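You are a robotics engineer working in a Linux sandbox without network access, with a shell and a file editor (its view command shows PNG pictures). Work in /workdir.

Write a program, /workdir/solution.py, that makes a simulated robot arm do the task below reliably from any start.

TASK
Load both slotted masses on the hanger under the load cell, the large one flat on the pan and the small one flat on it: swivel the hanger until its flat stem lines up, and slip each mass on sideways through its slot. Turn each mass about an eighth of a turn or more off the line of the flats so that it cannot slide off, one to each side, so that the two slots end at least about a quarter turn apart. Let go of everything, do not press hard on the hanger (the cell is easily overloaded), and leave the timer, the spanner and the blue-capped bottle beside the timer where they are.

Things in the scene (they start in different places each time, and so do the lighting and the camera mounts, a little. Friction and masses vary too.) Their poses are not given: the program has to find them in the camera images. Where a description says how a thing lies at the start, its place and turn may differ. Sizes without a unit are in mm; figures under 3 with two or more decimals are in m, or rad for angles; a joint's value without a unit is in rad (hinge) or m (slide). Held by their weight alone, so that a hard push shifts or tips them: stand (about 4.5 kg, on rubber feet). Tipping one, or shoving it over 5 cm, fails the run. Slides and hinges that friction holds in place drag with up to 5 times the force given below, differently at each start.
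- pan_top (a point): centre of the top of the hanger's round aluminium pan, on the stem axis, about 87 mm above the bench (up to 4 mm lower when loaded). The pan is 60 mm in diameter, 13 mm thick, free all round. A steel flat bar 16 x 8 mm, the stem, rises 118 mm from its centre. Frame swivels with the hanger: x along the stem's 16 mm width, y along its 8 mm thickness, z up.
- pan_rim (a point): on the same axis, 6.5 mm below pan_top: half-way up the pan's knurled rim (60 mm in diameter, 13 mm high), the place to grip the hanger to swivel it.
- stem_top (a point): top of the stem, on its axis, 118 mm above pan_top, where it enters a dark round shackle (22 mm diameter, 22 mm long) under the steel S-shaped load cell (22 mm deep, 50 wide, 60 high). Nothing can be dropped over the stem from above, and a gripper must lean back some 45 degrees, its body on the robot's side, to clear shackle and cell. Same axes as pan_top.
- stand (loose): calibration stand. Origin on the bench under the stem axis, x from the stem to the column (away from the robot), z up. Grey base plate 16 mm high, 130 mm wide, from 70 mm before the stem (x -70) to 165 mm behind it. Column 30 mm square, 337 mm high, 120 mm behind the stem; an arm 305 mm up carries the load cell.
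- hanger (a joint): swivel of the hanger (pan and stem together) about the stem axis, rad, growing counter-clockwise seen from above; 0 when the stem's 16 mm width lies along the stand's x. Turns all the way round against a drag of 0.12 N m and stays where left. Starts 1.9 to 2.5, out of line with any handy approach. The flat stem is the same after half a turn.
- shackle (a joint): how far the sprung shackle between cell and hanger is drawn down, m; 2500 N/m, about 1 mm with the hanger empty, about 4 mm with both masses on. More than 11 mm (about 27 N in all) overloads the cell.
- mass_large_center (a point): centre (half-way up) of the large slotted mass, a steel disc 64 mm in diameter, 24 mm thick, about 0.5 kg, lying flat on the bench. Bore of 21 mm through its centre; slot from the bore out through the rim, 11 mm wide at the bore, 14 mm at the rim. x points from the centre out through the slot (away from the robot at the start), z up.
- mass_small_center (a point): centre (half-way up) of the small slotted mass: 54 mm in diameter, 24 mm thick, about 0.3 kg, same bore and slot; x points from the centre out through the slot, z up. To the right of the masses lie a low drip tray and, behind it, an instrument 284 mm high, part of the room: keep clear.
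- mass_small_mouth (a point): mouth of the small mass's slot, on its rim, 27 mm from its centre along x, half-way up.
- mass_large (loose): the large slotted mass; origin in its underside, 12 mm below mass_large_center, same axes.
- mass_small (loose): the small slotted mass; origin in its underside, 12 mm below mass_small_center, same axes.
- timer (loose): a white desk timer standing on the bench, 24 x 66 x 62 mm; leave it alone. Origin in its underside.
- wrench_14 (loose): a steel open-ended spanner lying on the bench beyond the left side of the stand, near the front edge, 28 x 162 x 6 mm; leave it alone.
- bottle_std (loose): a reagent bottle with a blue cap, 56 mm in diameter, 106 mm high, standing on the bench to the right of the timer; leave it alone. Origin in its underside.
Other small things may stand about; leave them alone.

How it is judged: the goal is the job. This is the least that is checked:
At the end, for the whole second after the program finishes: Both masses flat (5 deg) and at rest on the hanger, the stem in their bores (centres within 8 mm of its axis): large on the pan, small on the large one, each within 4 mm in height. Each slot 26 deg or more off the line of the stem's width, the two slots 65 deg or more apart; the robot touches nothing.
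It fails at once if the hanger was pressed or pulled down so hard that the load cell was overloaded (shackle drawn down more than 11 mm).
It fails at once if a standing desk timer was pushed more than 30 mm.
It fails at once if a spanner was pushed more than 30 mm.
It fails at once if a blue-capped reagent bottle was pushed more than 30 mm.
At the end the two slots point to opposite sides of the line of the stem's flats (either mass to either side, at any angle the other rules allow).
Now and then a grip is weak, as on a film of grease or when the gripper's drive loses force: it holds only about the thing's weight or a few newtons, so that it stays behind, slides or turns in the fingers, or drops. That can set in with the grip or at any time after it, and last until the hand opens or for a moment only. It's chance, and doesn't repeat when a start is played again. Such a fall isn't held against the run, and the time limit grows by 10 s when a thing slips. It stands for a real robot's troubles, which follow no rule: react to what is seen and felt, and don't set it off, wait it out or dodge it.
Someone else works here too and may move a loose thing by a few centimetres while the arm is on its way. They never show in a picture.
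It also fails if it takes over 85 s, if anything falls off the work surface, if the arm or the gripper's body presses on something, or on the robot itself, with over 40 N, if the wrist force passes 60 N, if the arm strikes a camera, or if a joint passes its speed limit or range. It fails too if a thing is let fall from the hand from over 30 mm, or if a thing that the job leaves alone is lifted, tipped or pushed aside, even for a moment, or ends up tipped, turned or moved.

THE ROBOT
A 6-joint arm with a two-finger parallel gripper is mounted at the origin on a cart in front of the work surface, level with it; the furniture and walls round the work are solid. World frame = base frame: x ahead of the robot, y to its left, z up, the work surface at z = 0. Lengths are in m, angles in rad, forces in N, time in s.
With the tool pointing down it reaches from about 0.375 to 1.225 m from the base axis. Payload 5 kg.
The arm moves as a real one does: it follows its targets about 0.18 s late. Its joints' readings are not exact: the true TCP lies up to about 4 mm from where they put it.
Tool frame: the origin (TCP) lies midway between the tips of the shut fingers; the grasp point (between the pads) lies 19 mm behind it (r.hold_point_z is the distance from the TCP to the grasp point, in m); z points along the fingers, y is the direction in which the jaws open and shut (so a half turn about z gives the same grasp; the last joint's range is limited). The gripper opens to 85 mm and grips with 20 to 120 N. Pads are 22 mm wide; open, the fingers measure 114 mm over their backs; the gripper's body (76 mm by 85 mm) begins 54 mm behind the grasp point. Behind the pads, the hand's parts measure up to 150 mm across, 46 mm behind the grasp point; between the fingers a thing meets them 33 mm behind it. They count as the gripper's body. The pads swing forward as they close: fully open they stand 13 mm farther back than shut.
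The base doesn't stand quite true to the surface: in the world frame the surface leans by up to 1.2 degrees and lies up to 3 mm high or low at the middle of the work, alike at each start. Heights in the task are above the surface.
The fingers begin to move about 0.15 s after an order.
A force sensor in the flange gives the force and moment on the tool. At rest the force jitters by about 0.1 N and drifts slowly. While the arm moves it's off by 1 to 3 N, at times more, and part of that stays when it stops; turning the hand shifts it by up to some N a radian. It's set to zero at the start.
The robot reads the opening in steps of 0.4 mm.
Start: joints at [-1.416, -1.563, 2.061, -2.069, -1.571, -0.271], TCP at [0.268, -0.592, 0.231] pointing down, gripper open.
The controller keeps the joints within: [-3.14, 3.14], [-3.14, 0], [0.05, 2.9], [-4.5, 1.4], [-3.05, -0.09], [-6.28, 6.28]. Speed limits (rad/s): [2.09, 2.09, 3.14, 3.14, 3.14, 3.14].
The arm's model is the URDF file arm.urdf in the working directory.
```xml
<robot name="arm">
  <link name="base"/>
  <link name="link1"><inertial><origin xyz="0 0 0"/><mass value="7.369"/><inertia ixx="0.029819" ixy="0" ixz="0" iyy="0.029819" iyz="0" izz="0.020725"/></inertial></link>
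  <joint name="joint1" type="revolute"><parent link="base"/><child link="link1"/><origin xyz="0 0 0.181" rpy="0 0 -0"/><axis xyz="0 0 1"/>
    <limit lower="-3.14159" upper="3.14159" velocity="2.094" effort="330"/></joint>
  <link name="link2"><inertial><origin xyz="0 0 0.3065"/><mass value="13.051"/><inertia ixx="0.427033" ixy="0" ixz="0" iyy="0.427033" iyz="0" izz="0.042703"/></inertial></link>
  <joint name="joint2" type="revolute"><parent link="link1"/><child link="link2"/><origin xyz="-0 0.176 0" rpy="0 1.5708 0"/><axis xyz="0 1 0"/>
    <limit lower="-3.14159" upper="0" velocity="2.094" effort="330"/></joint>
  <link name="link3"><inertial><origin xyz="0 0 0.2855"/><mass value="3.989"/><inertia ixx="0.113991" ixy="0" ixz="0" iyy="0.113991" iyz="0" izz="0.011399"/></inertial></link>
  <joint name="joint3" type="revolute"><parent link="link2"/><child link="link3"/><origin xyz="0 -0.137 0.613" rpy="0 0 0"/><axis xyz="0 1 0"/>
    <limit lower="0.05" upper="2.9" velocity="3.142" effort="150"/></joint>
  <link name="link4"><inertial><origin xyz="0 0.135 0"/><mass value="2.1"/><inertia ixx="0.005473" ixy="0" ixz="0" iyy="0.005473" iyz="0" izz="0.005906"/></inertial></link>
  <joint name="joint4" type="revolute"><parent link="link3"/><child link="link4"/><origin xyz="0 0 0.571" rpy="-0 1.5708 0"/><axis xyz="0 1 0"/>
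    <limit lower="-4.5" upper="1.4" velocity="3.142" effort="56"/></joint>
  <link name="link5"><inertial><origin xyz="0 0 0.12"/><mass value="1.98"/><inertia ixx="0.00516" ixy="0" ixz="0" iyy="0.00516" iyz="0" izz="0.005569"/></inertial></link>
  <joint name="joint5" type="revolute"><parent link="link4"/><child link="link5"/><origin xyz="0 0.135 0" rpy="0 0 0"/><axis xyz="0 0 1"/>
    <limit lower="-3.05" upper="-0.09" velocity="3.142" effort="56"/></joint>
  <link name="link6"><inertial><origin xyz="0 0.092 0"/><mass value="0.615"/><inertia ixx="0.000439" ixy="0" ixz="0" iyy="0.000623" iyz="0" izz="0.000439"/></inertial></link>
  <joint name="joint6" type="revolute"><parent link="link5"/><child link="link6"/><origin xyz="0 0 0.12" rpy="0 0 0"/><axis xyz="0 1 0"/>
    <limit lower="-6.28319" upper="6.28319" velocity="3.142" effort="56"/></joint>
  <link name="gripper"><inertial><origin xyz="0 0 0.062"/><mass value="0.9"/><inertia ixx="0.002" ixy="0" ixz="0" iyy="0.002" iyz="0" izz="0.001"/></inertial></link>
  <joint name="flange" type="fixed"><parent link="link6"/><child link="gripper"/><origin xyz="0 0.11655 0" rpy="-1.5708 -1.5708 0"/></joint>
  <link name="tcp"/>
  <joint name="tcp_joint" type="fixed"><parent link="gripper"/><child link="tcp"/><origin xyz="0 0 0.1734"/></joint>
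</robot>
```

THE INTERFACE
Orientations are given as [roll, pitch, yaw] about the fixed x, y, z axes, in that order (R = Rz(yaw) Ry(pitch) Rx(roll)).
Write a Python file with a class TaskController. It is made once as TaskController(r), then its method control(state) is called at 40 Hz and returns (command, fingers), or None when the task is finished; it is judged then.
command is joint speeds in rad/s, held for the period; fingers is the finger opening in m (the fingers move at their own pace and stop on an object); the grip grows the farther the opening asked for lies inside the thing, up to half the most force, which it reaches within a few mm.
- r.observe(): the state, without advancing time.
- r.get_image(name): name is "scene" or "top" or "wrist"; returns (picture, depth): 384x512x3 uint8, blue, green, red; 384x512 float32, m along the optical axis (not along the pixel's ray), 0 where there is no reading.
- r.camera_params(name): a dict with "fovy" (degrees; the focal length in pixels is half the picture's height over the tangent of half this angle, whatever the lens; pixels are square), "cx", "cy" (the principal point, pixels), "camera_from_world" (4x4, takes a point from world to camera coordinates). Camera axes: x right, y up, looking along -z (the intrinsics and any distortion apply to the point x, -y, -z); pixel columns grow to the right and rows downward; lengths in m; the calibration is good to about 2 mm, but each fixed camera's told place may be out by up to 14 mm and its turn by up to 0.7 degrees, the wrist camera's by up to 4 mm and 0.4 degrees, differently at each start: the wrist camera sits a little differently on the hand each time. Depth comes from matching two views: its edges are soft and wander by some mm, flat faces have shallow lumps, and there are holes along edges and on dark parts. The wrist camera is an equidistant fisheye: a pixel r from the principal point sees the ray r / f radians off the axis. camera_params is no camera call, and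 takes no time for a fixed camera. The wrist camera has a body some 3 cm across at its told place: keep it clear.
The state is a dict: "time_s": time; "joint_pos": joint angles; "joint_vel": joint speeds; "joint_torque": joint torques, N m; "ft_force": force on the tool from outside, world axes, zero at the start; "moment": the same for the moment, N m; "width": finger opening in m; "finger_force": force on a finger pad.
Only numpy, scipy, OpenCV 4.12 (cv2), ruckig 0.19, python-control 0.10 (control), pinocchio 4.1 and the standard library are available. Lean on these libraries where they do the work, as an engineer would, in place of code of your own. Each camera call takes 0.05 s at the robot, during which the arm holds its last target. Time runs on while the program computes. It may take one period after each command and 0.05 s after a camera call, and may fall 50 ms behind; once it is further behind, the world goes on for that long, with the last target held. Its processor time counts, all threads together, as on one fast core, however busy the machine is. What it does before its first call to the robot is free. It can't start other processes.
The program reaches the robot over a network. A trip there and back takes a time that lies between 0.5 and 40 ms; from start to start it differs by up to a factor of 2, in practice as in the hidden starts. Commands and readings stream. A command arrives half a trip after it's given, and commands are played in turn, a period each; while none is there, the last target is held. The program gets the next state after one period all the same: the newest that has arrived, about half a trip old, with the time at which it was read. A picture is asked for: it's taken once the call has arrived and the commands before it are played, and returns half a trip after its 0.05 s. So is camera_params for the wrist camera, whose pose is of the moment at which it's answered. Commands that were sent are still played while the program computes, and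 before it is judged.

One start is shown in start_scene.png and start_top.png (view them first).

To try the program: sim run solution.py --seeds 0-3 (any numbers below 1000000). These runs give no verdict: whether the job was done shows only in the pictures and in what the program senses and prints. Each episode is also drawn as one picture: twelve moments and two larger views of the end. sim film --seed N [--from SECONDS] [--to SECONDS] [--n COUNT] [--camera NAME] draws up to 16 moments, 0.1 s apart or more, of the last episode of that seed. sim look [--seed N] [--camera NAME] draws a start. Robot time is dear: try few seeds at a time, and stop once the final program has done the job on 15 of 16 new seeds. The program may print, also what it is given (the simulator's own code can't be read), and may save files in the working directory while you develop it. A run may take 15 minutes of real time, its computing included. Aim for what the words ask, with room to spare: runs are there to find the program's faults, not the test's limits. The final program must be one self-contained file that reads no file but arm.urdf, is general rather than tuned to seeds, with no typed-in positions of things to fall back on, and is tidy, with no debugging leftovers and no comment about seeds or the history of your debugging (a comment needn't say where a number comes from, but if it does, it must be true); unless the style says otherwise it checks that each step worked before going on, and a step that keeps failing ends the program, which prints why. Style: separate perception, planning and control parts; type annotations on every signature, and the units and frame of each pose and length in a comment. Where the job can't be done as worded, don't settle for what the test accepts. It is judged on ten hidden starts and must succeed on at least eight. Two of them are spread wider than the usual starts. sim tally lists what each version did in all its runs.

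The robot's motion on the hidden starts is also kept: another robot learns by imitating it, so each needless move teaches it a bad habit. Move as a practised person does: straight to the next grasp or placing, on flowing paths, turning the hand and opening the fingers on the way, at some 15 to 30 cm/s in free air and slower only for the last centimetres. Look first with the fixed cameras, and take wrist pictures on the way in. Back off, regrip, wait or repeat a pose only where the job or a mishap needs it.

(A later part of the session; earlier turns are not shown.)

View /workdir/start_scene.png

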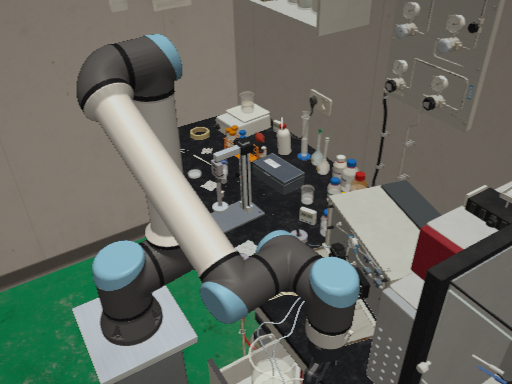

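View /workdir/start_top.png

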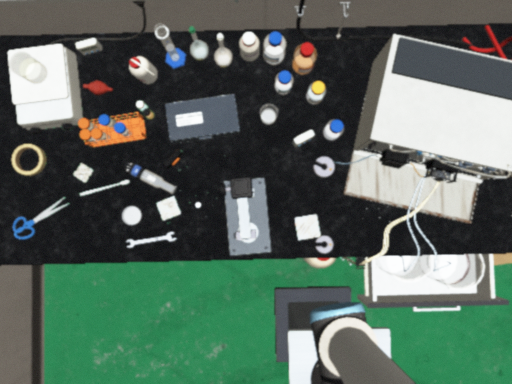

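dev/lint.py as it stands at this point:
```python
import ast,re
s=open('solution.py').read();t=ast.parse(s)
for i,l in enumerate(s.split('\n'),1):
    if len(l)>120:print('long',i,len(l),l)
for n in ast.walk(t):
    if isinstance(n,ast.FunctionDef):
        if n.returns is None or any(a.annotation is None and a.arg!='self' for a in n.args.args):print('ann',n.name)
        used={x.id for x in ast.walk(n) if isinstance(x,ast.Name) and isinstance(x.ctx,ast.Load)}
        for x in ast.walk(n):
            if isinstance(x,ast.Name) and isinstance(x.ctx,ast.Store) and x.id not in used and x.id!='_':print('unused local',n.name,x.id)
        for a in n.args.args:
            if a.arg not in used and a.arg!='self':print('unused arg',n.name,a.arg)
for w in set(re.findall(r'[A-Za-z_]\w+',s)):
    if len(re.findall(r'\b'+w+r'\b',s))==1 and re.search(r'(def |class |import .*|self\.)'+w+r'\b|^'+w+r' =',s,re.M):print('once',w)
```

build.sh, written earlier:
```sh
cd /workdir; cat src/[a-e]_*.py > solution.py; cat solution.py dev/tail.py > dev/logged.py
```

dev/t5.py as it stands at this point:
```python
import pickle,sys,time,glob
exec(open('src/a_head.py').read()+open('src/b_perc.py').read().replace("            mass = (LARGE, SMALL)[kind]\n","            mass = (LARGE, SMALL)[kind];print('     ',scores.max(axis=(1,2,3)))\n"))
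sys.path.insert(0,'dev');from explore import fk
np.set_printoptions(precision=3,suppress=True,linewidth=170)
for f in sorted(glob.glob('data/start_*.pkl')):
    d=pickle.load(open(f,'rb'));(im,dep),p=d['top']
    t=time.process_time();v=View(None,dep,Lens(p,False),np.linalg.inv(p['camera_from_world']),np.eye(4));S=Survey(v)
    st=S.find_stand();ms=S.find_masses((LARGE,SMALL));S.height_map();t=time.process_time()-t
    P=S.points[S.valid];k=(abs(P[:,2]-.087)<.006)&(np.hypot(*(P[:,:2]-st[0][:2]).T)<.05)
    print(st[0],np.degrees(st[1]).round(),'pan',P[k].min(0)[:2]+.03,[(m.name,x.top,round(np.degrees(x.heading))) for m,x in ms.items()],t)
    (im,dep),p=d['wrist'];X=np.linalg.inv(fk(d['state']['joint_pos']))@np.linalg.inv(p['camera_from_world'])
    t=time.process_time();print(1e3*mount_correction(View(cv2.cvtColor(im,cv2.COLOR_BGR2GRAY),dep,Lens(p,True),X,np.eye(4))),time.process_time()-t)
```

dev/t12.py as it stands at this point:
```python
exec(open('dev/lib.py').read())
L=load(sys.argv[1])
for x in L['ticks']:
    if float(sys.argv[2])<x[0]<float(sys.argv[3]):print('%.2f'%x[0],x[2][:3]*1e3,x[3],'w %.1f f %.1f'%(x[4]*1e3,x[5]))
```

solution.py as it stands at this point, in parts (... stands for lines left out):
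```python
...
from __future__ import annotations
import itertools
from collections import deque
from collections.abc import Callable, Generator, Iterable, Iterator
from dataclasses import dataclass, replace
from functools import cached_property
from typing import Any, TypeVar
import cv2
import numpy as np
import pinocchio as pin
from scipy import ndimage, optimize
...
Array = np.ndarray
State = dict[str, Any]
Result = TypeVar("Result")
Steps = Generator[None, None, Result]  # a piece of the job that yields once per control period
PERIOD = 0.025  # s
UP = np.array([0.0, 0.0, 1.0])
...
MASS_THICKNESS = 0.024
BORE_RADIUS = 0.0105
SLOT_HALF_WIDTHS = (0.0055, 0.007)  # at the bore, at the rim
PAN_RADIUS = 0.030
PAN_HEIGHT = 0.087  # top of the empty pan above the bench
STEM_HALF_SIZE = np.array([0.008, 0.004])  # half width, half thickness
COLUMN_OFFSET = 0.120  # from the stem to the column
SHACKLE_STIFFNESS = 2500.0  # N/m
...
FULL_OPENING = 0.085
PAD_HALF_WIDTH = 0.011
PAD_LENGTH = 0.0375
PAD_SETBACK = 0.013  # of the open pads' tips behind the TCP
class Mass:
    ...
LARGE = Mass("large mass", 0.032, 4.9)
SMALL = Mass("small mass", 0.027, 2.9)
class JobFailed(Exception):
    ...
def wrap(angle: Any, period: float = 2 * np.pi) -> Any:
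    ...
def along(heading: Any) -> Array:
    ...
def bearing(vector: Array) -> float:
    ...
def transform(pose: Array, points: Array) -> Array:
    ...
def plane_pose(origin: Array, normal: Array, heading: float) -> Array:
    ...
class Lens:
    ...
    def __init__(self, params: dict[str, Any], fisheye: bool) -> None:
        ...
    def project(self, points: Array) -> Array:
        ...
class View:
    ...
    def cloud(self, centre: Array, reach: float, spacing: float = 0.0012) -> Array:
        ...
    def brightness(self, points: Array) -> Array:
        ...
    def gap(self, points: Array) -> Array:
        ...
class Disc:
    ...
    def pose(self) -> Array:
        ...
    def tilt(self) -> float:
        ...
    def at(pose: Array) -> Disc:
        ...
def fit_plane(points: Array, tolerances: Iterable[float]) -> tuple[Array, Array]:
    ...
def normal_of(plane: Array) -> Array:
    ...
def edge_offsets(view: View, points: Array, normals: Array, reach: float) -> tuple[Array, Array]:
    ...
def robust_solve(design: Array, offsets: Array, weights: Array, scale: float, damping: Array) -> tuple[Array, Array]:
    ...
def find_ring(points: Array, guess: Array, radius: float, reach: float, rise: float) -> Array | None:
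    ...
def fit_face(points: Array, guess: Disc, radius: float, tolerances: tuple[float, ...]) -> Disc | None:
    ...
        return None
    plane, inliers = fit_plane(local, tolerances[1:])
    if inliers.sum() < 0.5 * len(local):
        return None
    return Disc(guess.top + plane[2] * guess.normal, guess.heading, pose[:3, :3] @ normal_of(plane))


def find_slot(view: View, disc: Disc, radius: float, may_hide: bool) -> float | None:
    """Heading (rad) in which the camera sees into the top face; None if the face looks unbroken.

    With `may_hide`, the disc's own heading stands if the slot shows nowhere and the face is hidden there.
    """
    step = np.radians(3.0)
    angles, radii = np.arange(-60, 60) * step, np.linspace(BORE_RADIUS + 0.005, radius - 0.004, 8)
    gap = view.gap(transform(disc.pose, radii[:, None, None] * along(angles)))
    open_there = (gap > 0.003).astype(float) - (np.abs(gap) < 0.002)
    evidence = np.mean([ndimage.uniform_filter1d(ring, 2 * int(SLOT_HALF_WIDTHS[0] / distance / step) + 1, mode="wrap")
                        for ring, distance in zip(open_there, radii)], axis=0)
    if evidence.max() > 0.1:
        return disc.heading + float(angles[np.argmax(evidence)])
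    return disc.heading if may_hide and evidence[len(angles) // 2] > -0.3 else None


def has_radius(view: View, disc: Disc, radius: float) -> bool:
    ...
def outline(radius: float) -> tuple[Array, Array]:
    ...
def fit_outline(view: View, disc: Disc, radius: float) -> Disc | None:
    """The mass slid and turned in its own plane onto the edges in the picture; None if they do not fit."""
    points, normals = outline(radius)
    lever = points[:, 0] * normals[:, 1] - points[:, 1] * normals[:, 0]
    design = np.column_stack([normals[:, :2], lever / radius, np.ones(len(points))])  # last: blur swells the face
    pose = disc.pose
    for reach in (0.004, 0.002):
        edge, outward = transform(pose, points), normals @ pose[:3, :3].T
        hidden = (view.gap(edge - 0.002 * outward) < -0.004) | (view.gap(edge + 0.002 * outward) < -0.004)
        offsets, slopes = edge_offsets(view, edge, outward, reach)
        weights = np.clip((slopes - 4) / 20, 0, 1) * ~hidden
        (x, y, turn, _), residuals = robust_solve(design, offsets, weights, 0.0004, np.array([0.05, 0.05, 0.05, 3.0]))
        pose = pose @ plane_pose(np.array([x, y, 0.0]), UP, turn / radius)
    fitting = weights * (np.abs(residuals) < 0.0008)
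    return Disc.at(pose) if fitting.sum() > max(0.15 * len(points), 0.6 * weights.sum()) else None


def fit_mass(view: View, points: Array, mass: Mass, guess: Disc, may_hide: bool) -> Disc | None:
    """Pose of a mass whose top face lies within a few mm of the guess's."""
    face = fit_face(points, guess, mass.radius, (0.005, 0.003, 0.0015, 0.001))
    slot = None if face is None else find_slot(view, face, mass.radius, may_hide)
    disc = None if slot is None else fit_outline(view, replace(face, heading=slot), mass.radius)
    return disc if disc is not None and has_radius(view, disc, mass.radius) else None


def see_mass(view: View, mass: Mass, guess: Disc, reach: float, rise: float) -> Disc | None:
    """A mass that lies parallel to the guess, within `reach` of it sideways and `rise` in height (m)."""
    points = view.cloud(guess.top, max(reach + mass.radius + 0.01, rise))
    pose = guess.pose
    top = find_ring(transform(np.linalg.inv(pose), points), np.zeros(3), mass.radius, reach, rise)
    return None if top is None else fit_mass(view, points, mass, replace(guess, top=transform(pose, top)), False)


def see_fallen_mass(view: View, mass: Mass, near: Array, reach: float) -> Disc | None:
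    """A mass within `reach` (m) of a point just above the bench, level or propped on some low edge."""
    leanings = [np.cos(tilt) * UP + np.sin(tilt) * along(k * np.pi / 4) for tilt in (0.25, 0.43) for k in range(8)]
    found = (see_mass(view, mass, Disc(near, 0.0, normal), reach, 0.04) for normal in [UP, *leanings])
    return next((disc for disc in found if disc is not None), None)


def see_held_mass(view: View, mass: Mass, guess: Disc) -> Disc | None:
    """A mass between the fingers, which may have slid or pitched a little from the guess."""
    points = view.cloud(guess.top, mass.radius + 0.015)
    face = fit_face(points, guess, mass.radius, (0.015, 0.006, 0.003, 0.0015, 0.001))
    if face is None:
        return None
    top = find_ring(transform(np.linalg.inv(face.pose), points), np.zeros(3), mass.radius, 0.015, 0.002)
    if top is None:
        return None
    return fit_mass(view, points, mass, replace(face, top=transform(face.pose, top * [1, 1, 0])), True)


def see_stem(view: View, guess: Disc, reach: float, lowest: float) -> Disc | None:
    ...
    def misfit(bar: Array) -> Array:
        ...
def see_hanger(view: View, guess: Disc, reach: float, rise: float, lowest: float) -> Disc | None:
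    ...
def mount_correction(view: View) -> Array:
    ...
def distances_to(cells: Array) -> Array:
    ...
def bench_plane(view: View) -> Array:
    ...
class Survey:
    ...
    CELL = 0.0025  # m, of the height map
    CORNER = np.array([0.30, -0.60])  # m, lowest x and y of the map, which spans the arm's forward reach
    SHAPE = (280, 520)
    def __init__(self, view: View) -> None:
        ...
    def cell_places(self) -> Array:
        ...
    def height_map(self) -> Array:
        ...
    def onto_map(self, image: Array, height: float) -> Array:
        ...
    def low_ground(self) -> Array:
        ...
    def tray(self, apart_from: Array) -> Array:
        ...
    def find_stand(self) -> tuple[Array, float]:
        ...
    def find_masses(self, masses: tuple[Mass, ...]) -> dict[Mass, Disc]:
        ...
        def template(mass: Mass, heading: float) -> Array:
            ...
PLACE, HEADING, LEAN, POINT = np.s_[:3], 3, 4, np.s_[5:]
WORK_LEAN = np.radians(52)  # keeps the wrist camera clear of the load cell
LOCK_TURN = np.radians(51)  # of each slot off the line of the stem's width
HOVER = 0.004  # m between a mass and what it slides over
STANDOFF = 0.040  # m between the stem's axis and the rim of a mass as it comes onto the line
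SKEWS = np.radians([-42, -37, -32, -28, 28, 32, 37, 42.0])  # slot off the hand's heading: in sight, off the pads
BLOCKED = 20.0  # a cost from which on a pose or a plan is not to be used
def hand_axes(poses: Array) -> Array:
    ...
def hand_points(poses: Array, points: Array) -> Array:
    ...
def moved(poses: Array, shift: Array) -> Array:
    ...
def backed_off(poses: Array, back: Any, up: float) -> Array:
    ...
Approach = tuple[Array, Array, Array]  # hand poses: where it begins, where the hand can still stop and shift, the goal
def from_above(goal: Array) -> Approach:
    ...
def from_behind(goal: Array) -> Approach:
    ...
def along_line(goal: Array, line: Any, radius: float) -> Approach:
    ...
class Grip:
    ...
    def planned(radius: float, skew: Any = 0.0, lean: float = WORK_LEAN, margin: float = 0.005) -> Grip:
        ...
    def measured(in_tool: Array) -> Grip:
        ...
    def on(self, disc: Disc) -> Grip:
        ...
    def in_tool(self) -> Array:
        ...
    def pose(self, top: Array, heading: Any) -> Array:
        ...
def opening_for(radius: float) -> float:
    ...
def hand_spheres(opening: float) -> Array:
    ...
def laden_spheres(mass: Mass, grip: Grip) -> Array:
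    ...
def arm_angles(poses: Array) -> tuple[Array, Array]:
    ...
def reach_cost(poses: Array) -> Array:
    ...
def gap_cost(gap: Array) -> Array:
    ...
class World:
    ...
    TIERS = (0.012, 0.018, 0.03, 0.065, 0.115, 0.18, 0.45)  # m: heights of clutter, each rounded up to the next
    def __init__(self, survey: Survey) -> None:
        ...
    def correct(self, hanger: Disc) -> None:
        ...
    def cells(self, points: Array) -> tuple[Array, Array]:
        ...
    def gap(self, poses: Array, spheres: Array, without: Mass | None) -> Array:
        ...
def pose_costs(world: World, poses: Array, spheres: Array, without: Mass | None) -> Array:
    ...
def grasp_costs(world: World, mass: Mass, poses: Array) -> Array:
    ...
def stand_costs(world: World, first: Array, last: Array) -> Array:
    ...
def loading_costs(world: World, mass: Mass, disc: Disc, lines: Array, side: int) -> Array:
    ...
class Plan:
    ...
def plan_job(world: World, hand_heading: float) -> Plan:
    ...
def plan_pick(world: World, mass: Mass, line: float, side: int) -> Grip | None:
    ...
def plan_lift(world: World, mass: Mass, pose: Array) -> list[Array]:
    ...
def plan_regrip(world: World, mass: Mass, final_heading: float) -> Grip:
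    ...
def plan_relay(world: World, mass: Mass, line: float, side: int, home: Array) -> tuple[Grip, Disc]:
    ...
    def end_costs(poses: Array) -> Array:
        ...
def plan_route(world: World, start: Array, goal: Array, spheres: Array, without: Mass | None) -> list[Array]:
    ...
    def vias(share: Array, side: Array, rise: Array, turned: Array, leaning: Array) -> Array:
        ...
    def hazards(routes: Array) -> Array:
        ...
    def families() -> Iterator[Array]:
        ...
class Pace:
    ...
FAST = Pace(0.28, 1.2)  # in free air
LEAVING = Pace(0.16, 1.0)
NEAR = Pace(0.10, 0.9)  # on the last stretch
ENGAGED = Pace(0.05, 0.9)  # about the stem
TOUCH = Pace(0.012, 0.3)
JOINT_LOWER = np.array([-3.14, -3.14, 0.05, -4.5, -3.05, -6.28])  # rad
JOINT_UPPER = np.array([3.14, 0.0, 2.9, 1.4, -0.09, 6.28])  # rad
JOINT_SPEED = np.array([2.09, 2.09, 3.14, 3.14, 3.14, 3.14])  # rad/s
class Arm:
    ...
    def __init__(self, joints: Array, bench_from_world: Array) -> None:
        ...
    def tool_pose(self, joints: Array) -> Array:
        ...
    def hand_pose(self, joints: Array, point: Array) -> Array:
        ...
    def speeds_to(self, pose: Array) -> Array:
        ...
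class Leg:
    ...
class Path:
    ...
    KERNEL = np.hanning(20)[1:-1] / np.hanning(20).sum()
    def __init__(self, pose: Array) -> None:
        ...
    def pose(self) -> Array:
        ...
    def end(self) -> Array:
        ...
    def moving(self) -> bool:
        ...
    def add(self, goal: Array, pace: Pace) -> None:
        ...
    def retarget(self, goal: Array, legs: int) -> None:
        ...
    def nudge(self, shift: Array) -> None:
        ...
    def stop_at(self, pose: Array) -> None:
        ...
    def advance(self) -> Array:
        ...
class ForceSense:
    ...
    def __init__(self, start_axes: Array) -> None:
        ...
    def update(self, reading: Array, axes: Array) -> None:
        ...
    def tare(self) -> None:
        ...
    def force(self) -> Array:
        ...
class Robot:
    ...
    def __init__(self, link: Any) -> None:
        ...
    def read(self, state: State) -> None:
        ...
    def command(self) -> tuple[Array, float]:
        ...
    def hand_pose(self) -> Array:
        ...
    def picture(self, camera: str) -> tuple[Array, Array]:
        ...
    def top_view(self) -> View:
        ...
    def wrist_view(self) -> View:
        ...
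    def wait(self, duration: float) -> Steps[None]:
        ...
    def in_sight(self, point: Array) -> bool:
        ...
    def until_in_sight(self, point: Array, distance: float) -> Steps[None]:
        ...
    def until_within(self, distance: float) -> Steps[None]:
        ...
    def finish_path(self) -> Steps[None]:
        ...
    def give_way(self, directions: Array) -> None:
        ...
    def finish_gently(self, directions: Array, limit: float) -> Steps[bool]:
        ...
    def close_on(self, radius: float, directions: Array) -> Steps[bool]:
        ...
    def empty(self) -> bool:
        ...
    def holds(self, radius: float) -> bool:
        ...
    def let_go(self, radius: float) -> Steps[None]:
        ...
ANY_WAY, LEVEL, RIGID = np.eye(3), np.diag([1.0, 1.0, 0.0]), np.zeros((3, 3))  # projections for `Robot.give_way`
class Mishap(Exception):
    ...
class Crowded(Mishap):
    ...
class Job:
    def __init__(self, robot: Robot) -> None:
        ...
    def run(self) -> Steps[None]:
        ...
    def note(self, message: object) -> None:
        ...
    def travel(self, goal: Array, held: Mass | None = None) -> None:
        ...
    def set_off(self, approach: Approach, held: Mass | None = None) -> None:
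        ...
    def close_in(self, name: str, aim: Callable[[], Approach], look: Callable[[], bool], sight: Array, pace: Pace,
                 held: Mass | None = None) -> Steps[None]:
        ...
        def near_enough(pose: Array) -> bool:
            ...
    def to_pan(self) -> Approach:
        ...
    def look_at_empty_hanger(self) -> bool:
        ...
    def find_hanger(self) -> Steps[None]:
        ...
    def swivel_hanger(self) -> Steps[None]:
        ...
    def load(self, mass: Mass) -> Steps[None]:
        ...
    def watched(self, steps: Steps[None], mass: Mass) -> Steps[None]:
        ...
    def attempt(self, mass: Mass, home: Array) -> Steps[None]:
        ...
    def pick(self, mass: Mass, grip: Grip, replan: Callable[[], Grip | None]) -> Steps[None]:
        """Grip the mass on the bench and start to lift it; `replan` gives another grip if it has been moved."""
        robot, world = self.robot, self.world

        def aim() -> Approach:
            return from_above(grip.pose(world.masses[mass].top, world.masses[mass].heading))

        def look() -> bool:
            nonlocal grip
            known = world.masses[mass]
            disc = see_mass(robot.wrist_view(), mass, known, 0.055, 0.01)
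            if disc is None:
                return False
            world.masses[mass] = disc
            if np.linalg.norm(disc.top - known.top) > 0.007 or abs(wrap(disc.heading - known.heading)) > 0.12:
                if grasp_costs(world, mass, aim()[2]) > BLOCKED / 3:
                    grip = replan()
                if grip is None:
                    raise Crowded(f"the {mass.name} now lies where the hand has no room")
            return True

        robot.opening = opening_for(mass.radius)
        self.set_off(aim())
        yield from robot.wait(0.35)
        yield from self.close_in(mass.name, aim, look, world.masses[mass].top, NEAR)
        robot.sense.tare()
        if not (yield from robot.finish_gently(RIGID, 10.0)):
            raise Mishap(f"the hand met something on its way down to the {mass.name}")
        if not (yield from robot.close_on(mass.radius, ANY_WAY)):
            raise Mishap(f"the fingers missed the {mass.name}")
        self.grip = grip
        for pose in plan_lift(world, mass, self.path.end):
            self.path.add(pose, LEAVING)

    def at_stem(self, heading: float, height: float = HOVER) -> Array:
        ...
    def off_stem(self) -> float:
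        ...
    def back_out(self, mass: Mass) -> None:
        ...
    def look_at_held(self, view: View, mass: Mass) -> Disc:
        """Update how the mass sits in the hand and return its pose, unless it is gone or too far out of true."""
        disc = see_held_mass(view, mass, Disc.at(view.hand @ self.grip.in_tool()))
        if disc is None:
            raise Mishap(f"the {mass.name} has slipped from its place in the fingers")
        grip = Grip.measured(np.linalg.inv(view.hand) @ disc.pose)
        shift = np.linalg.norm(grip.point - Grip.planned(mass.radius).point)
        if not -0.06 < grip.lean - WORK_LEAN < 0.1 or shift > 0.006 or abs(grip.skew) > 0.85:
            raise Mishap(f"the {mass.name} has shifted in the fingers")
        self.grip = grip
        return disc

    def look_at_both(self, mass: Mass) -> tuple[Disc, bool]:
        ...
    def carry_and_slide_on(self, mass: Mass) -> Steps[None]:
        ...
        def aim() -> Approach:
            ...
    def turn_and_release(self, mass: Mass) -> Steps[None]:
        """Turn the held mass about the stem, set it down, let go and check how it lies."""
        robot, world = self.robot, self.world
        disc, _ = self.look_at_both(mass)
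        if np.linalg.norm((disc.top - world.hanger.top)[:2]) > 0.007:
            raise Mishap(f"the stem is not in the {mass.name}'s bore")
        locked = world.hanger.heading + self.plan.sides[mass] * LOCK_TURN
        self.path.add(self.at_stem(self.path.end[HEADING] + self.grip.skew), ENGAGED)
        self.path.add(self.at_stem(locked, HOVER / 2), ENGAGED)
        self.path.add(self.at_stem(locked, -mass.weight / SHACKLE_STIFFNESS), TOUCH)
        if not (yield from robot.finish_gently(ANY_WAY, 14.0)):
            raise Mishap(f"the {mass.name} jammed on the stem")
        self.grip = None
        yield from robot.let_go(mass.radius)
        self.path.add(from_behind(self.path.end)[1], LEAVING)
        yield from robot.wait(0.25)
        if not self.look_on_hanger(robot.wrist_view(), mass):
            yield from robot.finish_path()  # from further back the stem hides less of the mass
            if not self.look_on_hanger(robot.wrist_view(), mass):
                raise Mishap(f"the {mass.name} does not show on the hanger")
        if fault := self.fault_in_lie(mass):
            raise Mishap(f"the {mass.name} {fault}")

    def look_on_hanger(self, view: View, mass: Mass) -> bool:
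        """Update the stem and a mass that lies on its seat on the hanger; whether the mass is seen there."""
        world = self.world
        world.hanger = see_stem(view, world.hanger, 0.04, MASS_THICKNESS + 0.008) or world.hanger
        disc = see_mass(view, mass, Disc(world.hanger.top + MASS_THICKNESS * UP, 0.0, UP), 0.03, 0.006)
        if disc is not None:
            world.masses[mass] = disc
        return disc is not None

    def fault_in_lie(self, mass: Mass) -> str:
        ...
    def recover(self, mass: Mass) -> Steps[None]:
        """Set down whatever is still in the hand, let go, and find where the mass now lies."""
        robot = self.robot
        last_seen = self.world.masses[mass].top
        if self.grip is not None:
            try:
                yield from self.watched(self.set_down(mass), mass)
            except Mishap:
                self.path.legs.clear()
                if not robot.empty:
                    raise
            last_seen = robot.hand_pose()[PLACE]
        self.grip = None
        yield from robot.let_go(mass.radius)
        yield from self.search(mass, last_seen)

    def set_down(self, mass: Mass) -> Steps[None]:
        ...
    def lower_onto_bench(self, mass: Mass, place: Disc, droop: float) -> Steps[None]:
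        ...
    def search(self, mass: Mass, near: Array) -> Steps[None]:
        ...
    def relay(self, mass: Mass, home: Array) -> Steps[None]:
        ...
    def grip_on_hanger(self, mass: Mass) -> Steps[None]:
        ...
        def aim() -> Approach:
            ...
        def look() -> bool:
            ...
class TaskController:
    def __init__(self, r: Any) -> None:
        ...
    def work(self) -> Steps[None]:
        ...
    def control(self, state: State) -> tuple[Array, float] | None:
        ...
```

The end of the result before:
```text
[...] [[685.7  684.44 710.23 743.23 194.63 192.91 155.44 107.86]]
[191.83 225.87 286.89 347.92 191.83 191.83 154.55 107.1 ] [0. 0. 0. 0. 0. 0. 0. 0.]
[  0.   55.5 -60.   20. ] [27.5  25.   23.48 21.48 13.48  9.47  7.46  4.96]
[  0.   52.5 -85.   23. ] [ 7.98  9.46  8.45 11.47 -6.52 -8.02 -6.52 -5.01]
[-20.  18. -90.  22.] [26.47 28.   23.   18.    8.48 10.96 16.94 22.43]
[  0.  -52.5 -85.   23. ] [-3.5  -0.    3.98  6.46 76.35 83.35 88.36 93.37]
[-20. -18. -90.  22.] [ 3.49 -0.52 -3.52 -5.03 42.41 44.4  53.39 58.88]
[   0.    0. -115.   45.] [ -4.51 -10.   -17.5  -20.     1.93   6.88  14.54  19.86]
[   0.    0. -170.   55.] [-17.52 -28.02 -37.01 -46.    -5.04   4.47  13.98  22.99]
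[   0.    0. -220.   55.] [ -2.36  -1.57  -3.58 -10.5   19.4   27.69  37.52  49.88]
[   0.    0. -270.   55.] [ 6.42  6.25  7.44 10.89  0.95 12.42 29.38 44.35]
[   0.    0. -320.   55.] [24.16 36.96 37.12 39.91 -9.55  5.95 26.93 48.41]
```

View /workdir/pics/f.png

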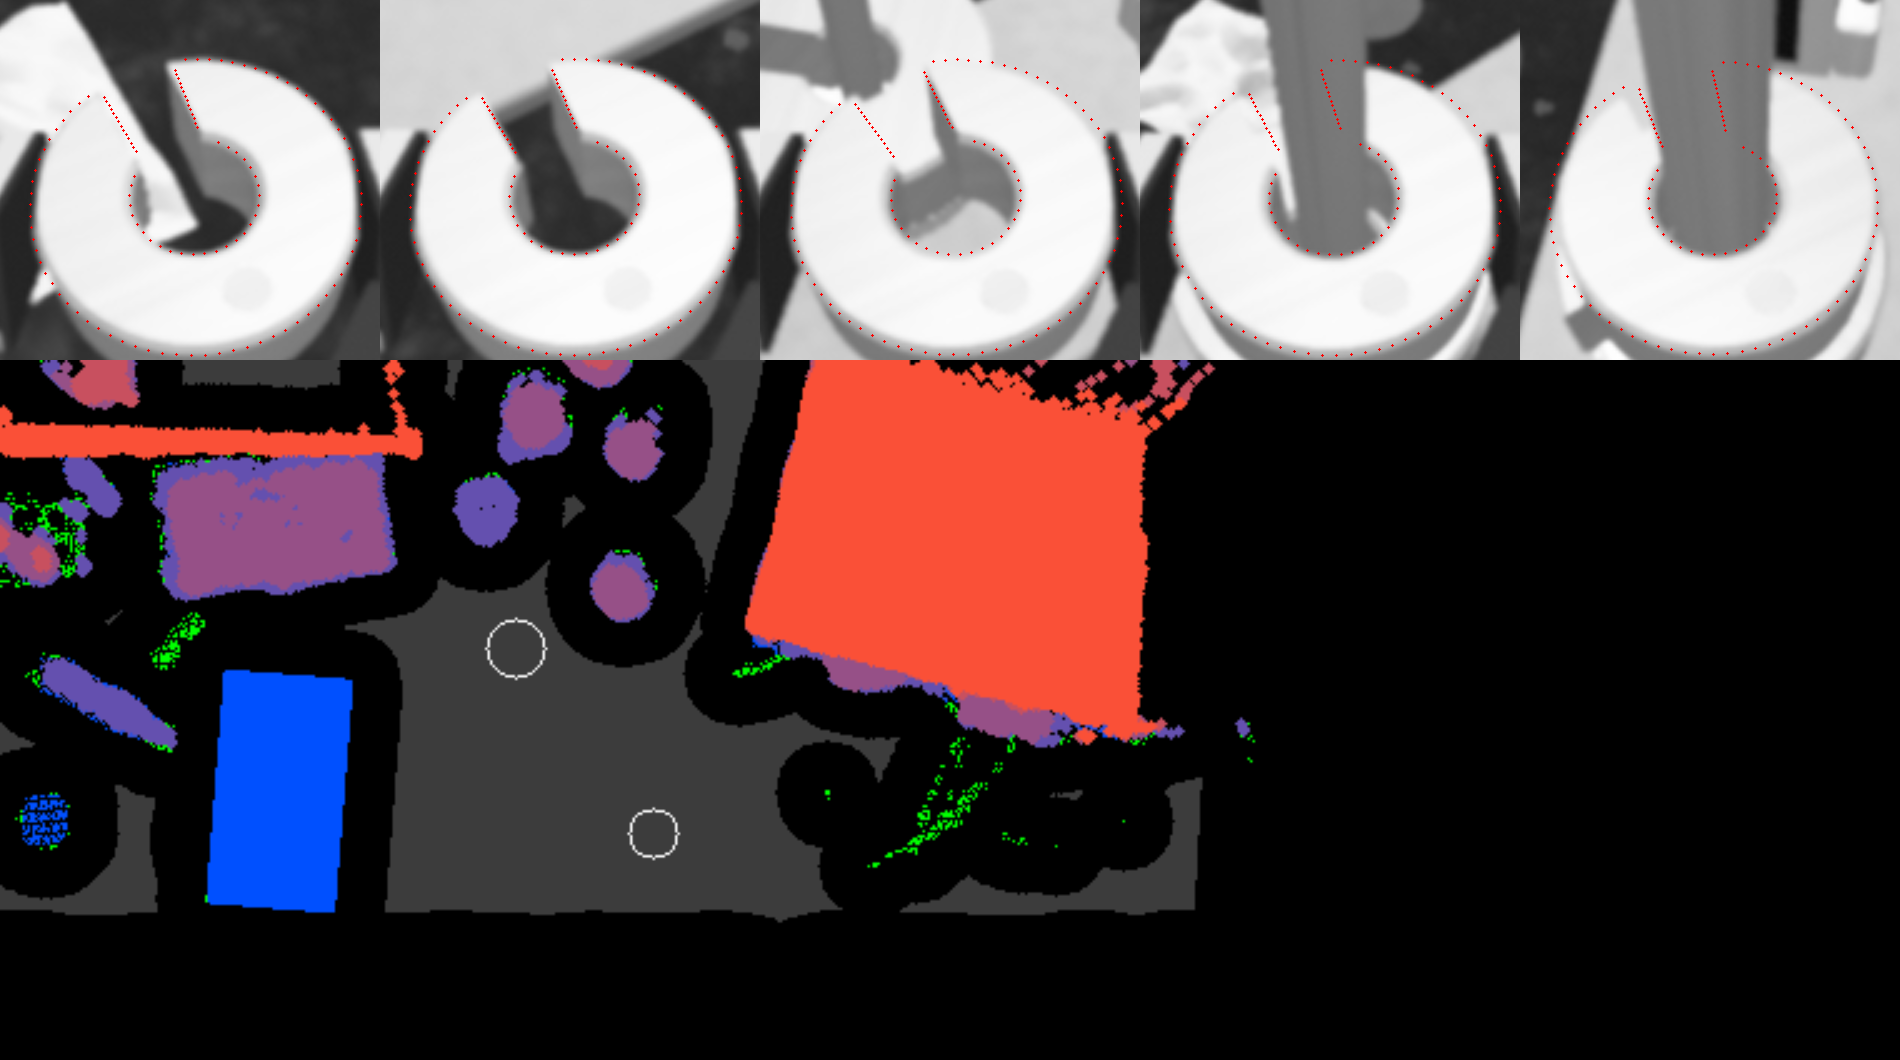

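```bash
cd /workdir && cp solution.py /tmp/old.py && python - <<'E'
F=['src/b_perc.py','src/c_plan.py','src/d_ctrl.py','src/e_job.py']
def sub(a,b):
    n=0
    for f in F:
        s=open(f).read();n+=s.count(a);open(f,'w').write(s.replace(a,b))
    assert n==1,(a,n)
sub('radius: float, may_hide: bool) -> float | None:','radius: float, expected: bool) -> float | None:')
sub("With `may_hide`, the disc's own heading stands if the slot shows nowhere and the face is hidden there.","If the slot is `expected` at the disc's own heading, where it may be hidden, only clear evidence overrules that.")
sub('''    if evidence.max() > 0.1:
        return disc.heading + float(angles[np.argmax(evidence)])
    return disc.heading if may_hide and evidence[len(angles) // 2] > -0.3 else None
''','''    if expected and evidence[len(angles) // 2] > max(evidence.max() - 0.35, -0.3):
        return disc.heading
    return disc.heading + float(angles[np.argmax(evidence)]) if evidence.max() > 0.1 else None
''')
sub('guess: Disc, may_hide: bool)','guess: Disc, expected: bool)')
sub('mass.radius, may_hide)','mass.radius, expected)')
sub('''rise: float) -> Disc | None:
    """A mass that lies parallel to the guess, within `reach` of it sideways and `rise` in height (m)."""
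''','''rise: float, expected: bool = False) -> Disc | None:
    """A mass that lies parallel to the guess, within `reach` of it sideways and `rise` in height (m).

    `expected` says that its slot should have the guess's heading.
    """
''')
sub('replace(guess, top=transform(pose, top)), False)','replace(guess, top=transform(pose, top)), expected)')
sub('''        hidden = (view.gap(edge - 0.002 * outward) < -0.004) | (view.gap(edge + 0.002 * outward) < -0.004)
        offsets, slopes = edge_offsets(view, edge, outward, reach)
''','''        offsets, slopes = edge_offsets(view, edge, outward, reach)
        about = offsets + np.array([[-0.002], [0.001], [0.002], [0.003]])
        hidden = (view.gap(edge + about[..., None] * outward) < -0.004).any(axis=0)  # the edge of something nearer
''')
sub('np.array([0.05, 0.05, 0.05, 3.0])','np.array([0.05, 0.05, 1.0, 3.0])')
sub('''        self.grip = grip
        return disc
''','''        turned = grip.skew - self.grip.skew
        self.grip = grip if abs(turned) > 0.1 else replace(grip, skew=grip.skew - turned / 2)  # averages out noise
        return disc
''')
sub('''        self.grip = None
        yield from robot.let_go(mass.radius)
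        self.path.add(from_behind(self.path.end)[1], LEAVING)
''','''        self.grip, world.masses[mass] = None, Disc(self.path.end[PLACE].copy(), locked, UP)
        yield from robot.let_go(mass.radius)
        self.path.add(from_behind(self.path.end)[1], LEAVING)
''')
sub('''        disc = see_mass(view, mass, Disc(world.hanger.top + MASS_THICKNESS * UP, 0.0, UP), 0.03, 0.006)
''','''        seated = Disc(world.hanger.top + MASS_THICKNESS * UP, world.masses[mass].heading, UP)
        disc = see_mass(view, mass, seated, 0.03, 0.006, expected=True)
''')
E
sh dev/build.sh; python dev/lint.py; cat > dev/t14.py <<'E'
exec(open('dev/lib.py').read())
import types,os
O=types.ModuleType('O');sys.modules['O']=O;exec(open('/tmp/old.py').read(),O.__dict__)
S={'old':[],'new':[]};none={'old':0,'new':0};N=0
for f in sorted(glob.glob('data/run_*.pkl'),key=os.path.getmtime)[-17:]:
  L=load(f);seq={'old':[],'new':[]};g=None;txt=''
  for c in L['calls']:
    if len(c)<5 or c[1] not in('see_held_mass','see_mass'):continue
    v=V(L,c[2]);a=args(c)
    if c[1]=='see_mass' and len(a)==4 and abs(a[2]-.03)<1e-9:
      if g is None:continue
      o=O.see_mass(v,*a);exp=Disc.at(v.hand@g.in_tool()).heading;a[1].heading=exp;n=see_mass(v,*a,True)
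      txt+=' | %s: '%a[0].name[0]+' '.join('%.1f/%.1f'%x for x in zip(seq['old'],seq['new']))+' END '+'/'.join('None' if x is None else '%+.1f'%np.degrees(wrap(x.heading-exp)) for x in(o,n))
      for k in S:S[k]+=list(np.array(seq[k])-np.median(seq[k])) if seq[k] else []
      seq={'old':[],'new':[]};g=None;continue
    if c[1]=='see_mass':
      if a[2]>.06:continue
      o,n=O.see_mass(v,*a),see_mass(v,*a);seq={'old':[],'new':[]};g=None
      if (o is None)!=(n is None) or (o and (abs(wrap(o.heading-n.heading))>.03 or np.linalg.norm(o.top-n.top)>5e-4)):txt+=f' [bench {c[2]} {o and round(np.degrees(o.heading),1)} {n and round(np.degrees(n.heading),1)}]'
      continue
    o=O.see_held_mass(v,*a)
    if g is not None:a[1].heading=Disc.at(v.hand@g.in_tool()).heading
    n=see_held_mass(v,*a);N+=1
    none['old']+=o is None;none['new']+=n is None
    if o is None or n is None:txt+=f' [held {c[2]} {o is None} {n is None}]';continue
    go,gn=(Grip.measured(np.linalg.inv(v.hand)@x.pose) for x in(o,n))
    seq['old'].append(np.degrees(go.skew));seq['new'].append(np.degrees(gn.skew))
    g=gn if g is None or abs(gn.skew-g.skew)>.1 else replace(gn,skew=(gn.skew+g.skew)/2)
  print(f[9:17],txt)
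print({k:(np.std(v).round(2),np.abs(v).max().round(1)) for k,v in S.items()},none,N)
E
OMP_NUM_THREADS=1 python dev/t14.py
```

```text
once TaskController
once annotations
once numpy
once pinocchio
17557.86  | l: 36.2/36.1 35.7/35.8 35.8/35.8 35.3/35.2 END -1.4/-1.2 | s: 36.4/36.3 36.7/36.7 37.2/36.8 36.6/36.6 35.6/35.7 END -1.2/-0.7
17558.22  | l: 41.9/41.9 42.1/42.0 41.9/41.7 42.0/41.9 END -0.4/-0.2 | s: 36.0/36.0 35.9/35.9 36.0/36.0 36.2/36.1 36.2/36.2 36.0/36.1 END -0.5/-0.4
17558.20  | l: 42.5/42.5 42.1/42.1 41.5/41.5 41.6/41.6 40.7/40.8 END +0.6/+0.5 | s: 25.0/25.0 24.8/24.8 24.7/24.6 24.5/24.3 22.3/22.7 END None/+0.0
17558.29  | l: -24.9/-24.9 -24.9/-24.9 -24.8/-24.8 -25.1/-25.1 END -0.1/-0.1 | s: 35.9/35.9 35.9/35.9 35.8/35.8 35.7/35.8 35.6/35.7 END -0.3/-0.2
17796.01  | l: 31.9/31.9 32.0/32.0 32.0/31.9 31.8/31.7 END -0.8/-0.8 | s: -32.4/-32.4 -32.3/-32.3 -32.3/-32.3 -32.0/-32.1 END +0.4/+0.3
17795.98  | l: 36.7/36.7 36.7/36.7 36.5/36.5 36.3/36.3 END -0.1/-0.2 | s: 27.3/27.3 27.8/27.7 27.4/27.4 27.1/27.2 END -4.8/+0.0
17796.78  | l: 36.8/36.8 36.7/36.7 36.6/36.6 37.0/37.0 36.6/36.6 END +0.0/-0.0 | s: -28.3/-28.3 -27.9/-27.9 -28.0/-28.0 -27.6/-27.7 END -0.0/+0.0
17797.19  | l: -28.2/-28.2 -28.2/-28.2 -28.4/-28.4 -27.9/-28.0 END -0.6/-0.6 | s: 32.3/32.2 32.2/32.2 32.1/32.1 32.4/32.3 31.4/31.5 END -0.1/-0.2
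17893.30  | l: 32.1/32.1 32.0/32.0 32.0/32.0 30.7/30.9 END -0.2/-0.2 | s: 32.0/32.0 32.2/32.2 32.9/32.6 31.0/31.1 END -0.8/-0.7
17899.93  | l: 32.0/32.0 32.1/32.1 32.2/32.1 31.6/31.6 END -0.2/-0.2 | s: -28.0/-27.9 -28.3/-28.2 -28.3/-28.3 -27.6/-27.6 END +0.3/+0.3
17896.56  | l: 30.5/30.7 29.1/29.3 29.3/29.3 29.9/29.7 28.4/28.4 END -1.2/-1.2 | s: 36.3/36.3 34.6/34.6 35.3/35.2 33.4/33.8 END -1.5/-1.3
17907.12  | l: 30.6/30.7 30.7/30.6 31.1/30.9 29.8/29.9 END -0.5/-0.5 | s: 27.9/28.0 27.8/27.8 28.6/28.5 27.3/27.3 END -0.9/-0.7
18412.19  | l: 36.8/36.8 36.8/36.8 36.6/36.6 38.9/38.6 END +0.6/+0.6 | l: 42.7/42.7 42.9/42.9 END +0.6/+0.5 | s: 27.3/27.3 27.4/27.4 27.1/27.1 26.8/26.9 END +25.8/+28.3 | s: 33.2/33.1 33.3/33.4 END +0.3/+0.3
18595.61  [held 13 True True]
18995.57  [held 10 True True] | l: 41.6/41.6 41.5/41.5 41.3/41.3 END None/None | l: 27.5/27.5 27.5/27.5 27.9/27.7 27.2/27.2 END -0.5/-0.5 | s: -28.5/-28.4 -28.2/-28.2 -28.1/-28.1 END None/None
19328.45  | l: 31.6/31.6 31.5/31.5 31.4/31.4 31.7/31.7 END None/None | l: 31.5/31.5 31.7/31.7 31.9/31.8 31.1/31.1 END -0.2/-0.3 | s: -28.4/-28.3 -28.1/-28.1 -28.1/-28.1 END None/None | s: -28.2/-28.2 -28.7/-28.7 -28.6/-28.6 -28.0/-28.1 END -0.3/-0.2
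20018.99  | l: 41.3/41.3 41.4/41.4 41.8/42.3 39.7/40.0 END +0.3/+0.2 | s: 24.8/26.4 26.0/26.0 29.7/28.8 22.2/26.9 END -9.9/-0.7
{'old': (np.float64(0.65), np.float64(4.3)), 'new': (np.float64(0.46), np.float64(2.2))} {'old': 2, 'new': 2} 154
```

```bash
cd /workdir && md5sum solution.py && sim run solution.py --seeds 104-107 | tee dev/v1.txt
```

```text
18f0bc49e02e4ad031bc92e261000e0c  solution.py
seed 104: ran (24.88 s, 0.12 s of it while the program computed)
  peaks (forces smoothed over 0.04 s; joint_speed as a share of its limit): {'wrist_N': 23.36, 'joint_speed': 0.54}
  printed:
     15.7 s: the large mass is on, its slot +52 degrees off the line
     23.1 s: the small mass is on, its slot -50 degrees off the line
seed 105: stopped at 6.99 s: the arm or the gripper's body pressed on something with over 40 N (arm forearm on stand_c12) (6.99 s, 0.12 s of it while the program computed)
  peaks (forces smoothed over 0.04 s; joint_speed as a share of its limit): {'wrist_N': 1.57, 'joint_speed': 0.54}; upsets: ['mass_large was moved 29 mm at 2.5 s']
seed 106: ran (1.47 s, 0.07 s of it while the program computed)
  peaks (forces smoothed over 0.04 s; joint_speed as a share of its limit): {'wrist_N': 0.03, 'joint_speed': 0.0}
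  printed:
    Giving up: the top camera shows no large mass.
seed 107: ran (29.75 s, 0.12 s of it while the program computed)
  peaks (forces smoothed over 0.04 s; joint_speed as a share of its limit): {'wrist_N': 22.64, 'joint_speed': 0.54}
  printed:
     11.6 s: the large mass has left the fingers
     20.2 s: the large mass is on, its slot -52 degrees off the line
     27.9 s: the small mass is on, its slot +52 degrees off the line
seed 104 drawn, picture: /workdir/pics/film_40_104.png
seed 105 drawn, picture: /workdir/pics/film_40_105.png
seed 107 drawn, picture: /workdir/pics/film_40_107.png
4 run
```

```bash
cd /workdir && md5sum solution.py; cat dev/grab.py; ls data | head -50; sim look --seed 106 --camera top; sim film --seed 105 --from 2.5 --to 7 --n 8; cat dev/reach.py
```

View /workdir/pics/film_40_105.png

```text
18f0bc49e02e4ad031bc92e261000e0c  solution.py
import numpy as np, pickle, time, os
class TaskController:
    def __init__(s, r):
        s.r=r
        print([a for a in dir(r) if not a.startswith('_')], r.hold_point_z)
        d={'state':r.observe()}
        for n in ['top','scene','wrist']:
            d[n]=(r.get_image(n), r.camera_params(n))
            print(n, d[n][1], r.observe()['time_s'])
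        d['top2']=r.get_image('top')
        print(d['state'])
        k=len(os.listdir('/workdir/data'))
        pickle.dump(d,open(f'/workdir/data/start_{time.time():.3f}.pkl','wb'))
    def control(s, st): return None
ex_1799215268.742.pkl
ex_1799215371.140.pkl
run_16327.48.pkl
run_16704.22.pkl
run_16826.44.pkl
run_16866.33.pkl
run_17557.86.pkl
run_17558.20.pkl
run_17558.22.pkl
run_17558.29.pkl
run_17795.98.pkl
run_17796.01.pkl
run_17796.78.pkl
run_17797.19.pkl
run_17893.30.pkl
run_17896.56.pkl
run_17899.93.pkl
run_17907.12.pkl
run_18412.19.pkl
run_18595.61.pkl
run_18995.57.pkl
run_19328.45.pkl
run_20018.99.pkl
start_1799214775.309.pkl
start_1799214812.884.pkl
start_1799214813.528.pkl
start_1799214813.570.pkl
start_1799214815.264.pkl
start_1799214823.314.pkl
start_1799214824.114.pkl
start_1799214824.240.pkl
picture: /workdir/pics/look_4.png
picture: /workdir/pics/part_2_105.png
import pickle,glob,cv2,numpy as np,pinocchio as pin
np.set_printoptions(precision=3,suppress=True)
m=pin.buildModelFromUrdf('arm.urdf');da=m.createData();fid=m.getFrameId('tcp')
def fk(q):
    pin.framesForwardKinematics(m,da,q);return da.oMf[fid].homogeneous.copy()
def pose(p,h,l):
    u=np.array([np.cos(h),np.sin(h),0]);w=np.array([0,0,1.])
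    z=np.sin(l)*u-np.cos(l)*w;x=np.cos(l)*u+np.sin(l)*w
    T=np.eye(4);T[:3,:3]=np.c_[x,np.cross(z,x),z];T[:3,3]=p;return T
def ik(T,q):
    for i in range(200):
        C=fk(q);e=np.r_[T[:3,3]-C[:3,3],pin.log3(T[:3,:3]@C[:3,:3].T)]
        if np.abs(e).max()<1e-5:return q
        J=pin.computeFrameJacobian(m,da,q,fid,pin.LOCAL_WORLD_ALIGNED)
        d=np.linalg.solve(J.T@J+1e-4*np.eye(6),J.T@e);q=q+d*min(1,.1/np.abs(d).max())
caps={'base':(0,[0,0,0],[0,0,.08],.095),'sh':(1,[0,0,-.13],[0,0,.03],.078),'u0':(2,[0,-.13,0],[0,.03,0],.078),'u1':(2,[0,0,0],[0,0,.6],.06),
'f1':(3,[0,0,0],[0,0,.57],.043),'w1':(4,[0,-.02,0],[0,.12,0],.05),'w2a':(5,[0,0,-.03],[0,0,.13],.046),'w2b':(5,[0,-.01,.12],[0,.066,.12],.046),'g':(6,[0,.08,0],[0,.2,0],.046)}
def clear(q):
    fk(q);P={}
    for k,(j,a,b,r) in caps.items():
        M=da.oMi[j];P[k]=(np.linspace(a,b,25)@M.rotation.T+M.translation,r)
    o=[]
    for a in['base','sh','u0','u1']:
        for b in['f1','w1','w2a','w2b','g']:
            if a=='u1' and b=='f1':continue
            o.append((np.linalg.norm(P[a][0][:,None]-P[b][0],axis=2).min()-P[a][1]-P[b][1],a,b))
    return min(o),min(P[k][0][:,2].min()-P[k][1] for k in['f1','w1','w2a'])
if __name__=='__main__':
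  for f in sorted(glob.glob('data/start_*.pkl')):
    d=pickle.load(open(f,'rb'))
    (im,dep),p=d['top'];fo=192/np.tan(np.radians(p['fovy']/2))
    v,u=np.mgrid[:384,:512];P=np.stack([(u-p['cx'])/fo*dep,-(v-p['cy'])/fo*dep,-dep],-1)
    W=np.linalg.inv(p['camera_from_world']);P=P@W[:3,:3].T+W[:3,3]
    k=(dep>0)&(P[...,2]>.29)&(P[...,2]<.36)&(P[...,0]>.38)&(P[...,0]<.9)&(P[...,1]>-.05)
    Q=P[k];print(Q[Q[:,0]<Q[:,0].min()+.025].mean(0))
  for z in[.01,.08]:
   for r in[.42,.46,.5,.54]:
    print('z',z,'r',r)
    for sg in(1,-1):
      q=np.array([-.3,-1.56,2.06,-2.07,-1.57,-.27]);q=ik(pose([.6,0,.2],sg*1.57,.9),ik(pose([.6,0,.2],0,0),q))
      for b in[90,60,40,20,0]:
        T=pose([r,0,z],np.radians(sg*b),np.radians(52));q2=ik(T,q)
        if q2 is None:print('  ',sg*b,'none');continue
        q=q2;c,lo=clear(q);w=T[:3,3]-.29*T[:3,2]
        print('  ',sg*b,q,'rw %.3f'%np.hypot(*w[:2]),'%.3f'%c[0],c[1:],'%.3f'%lo)
```

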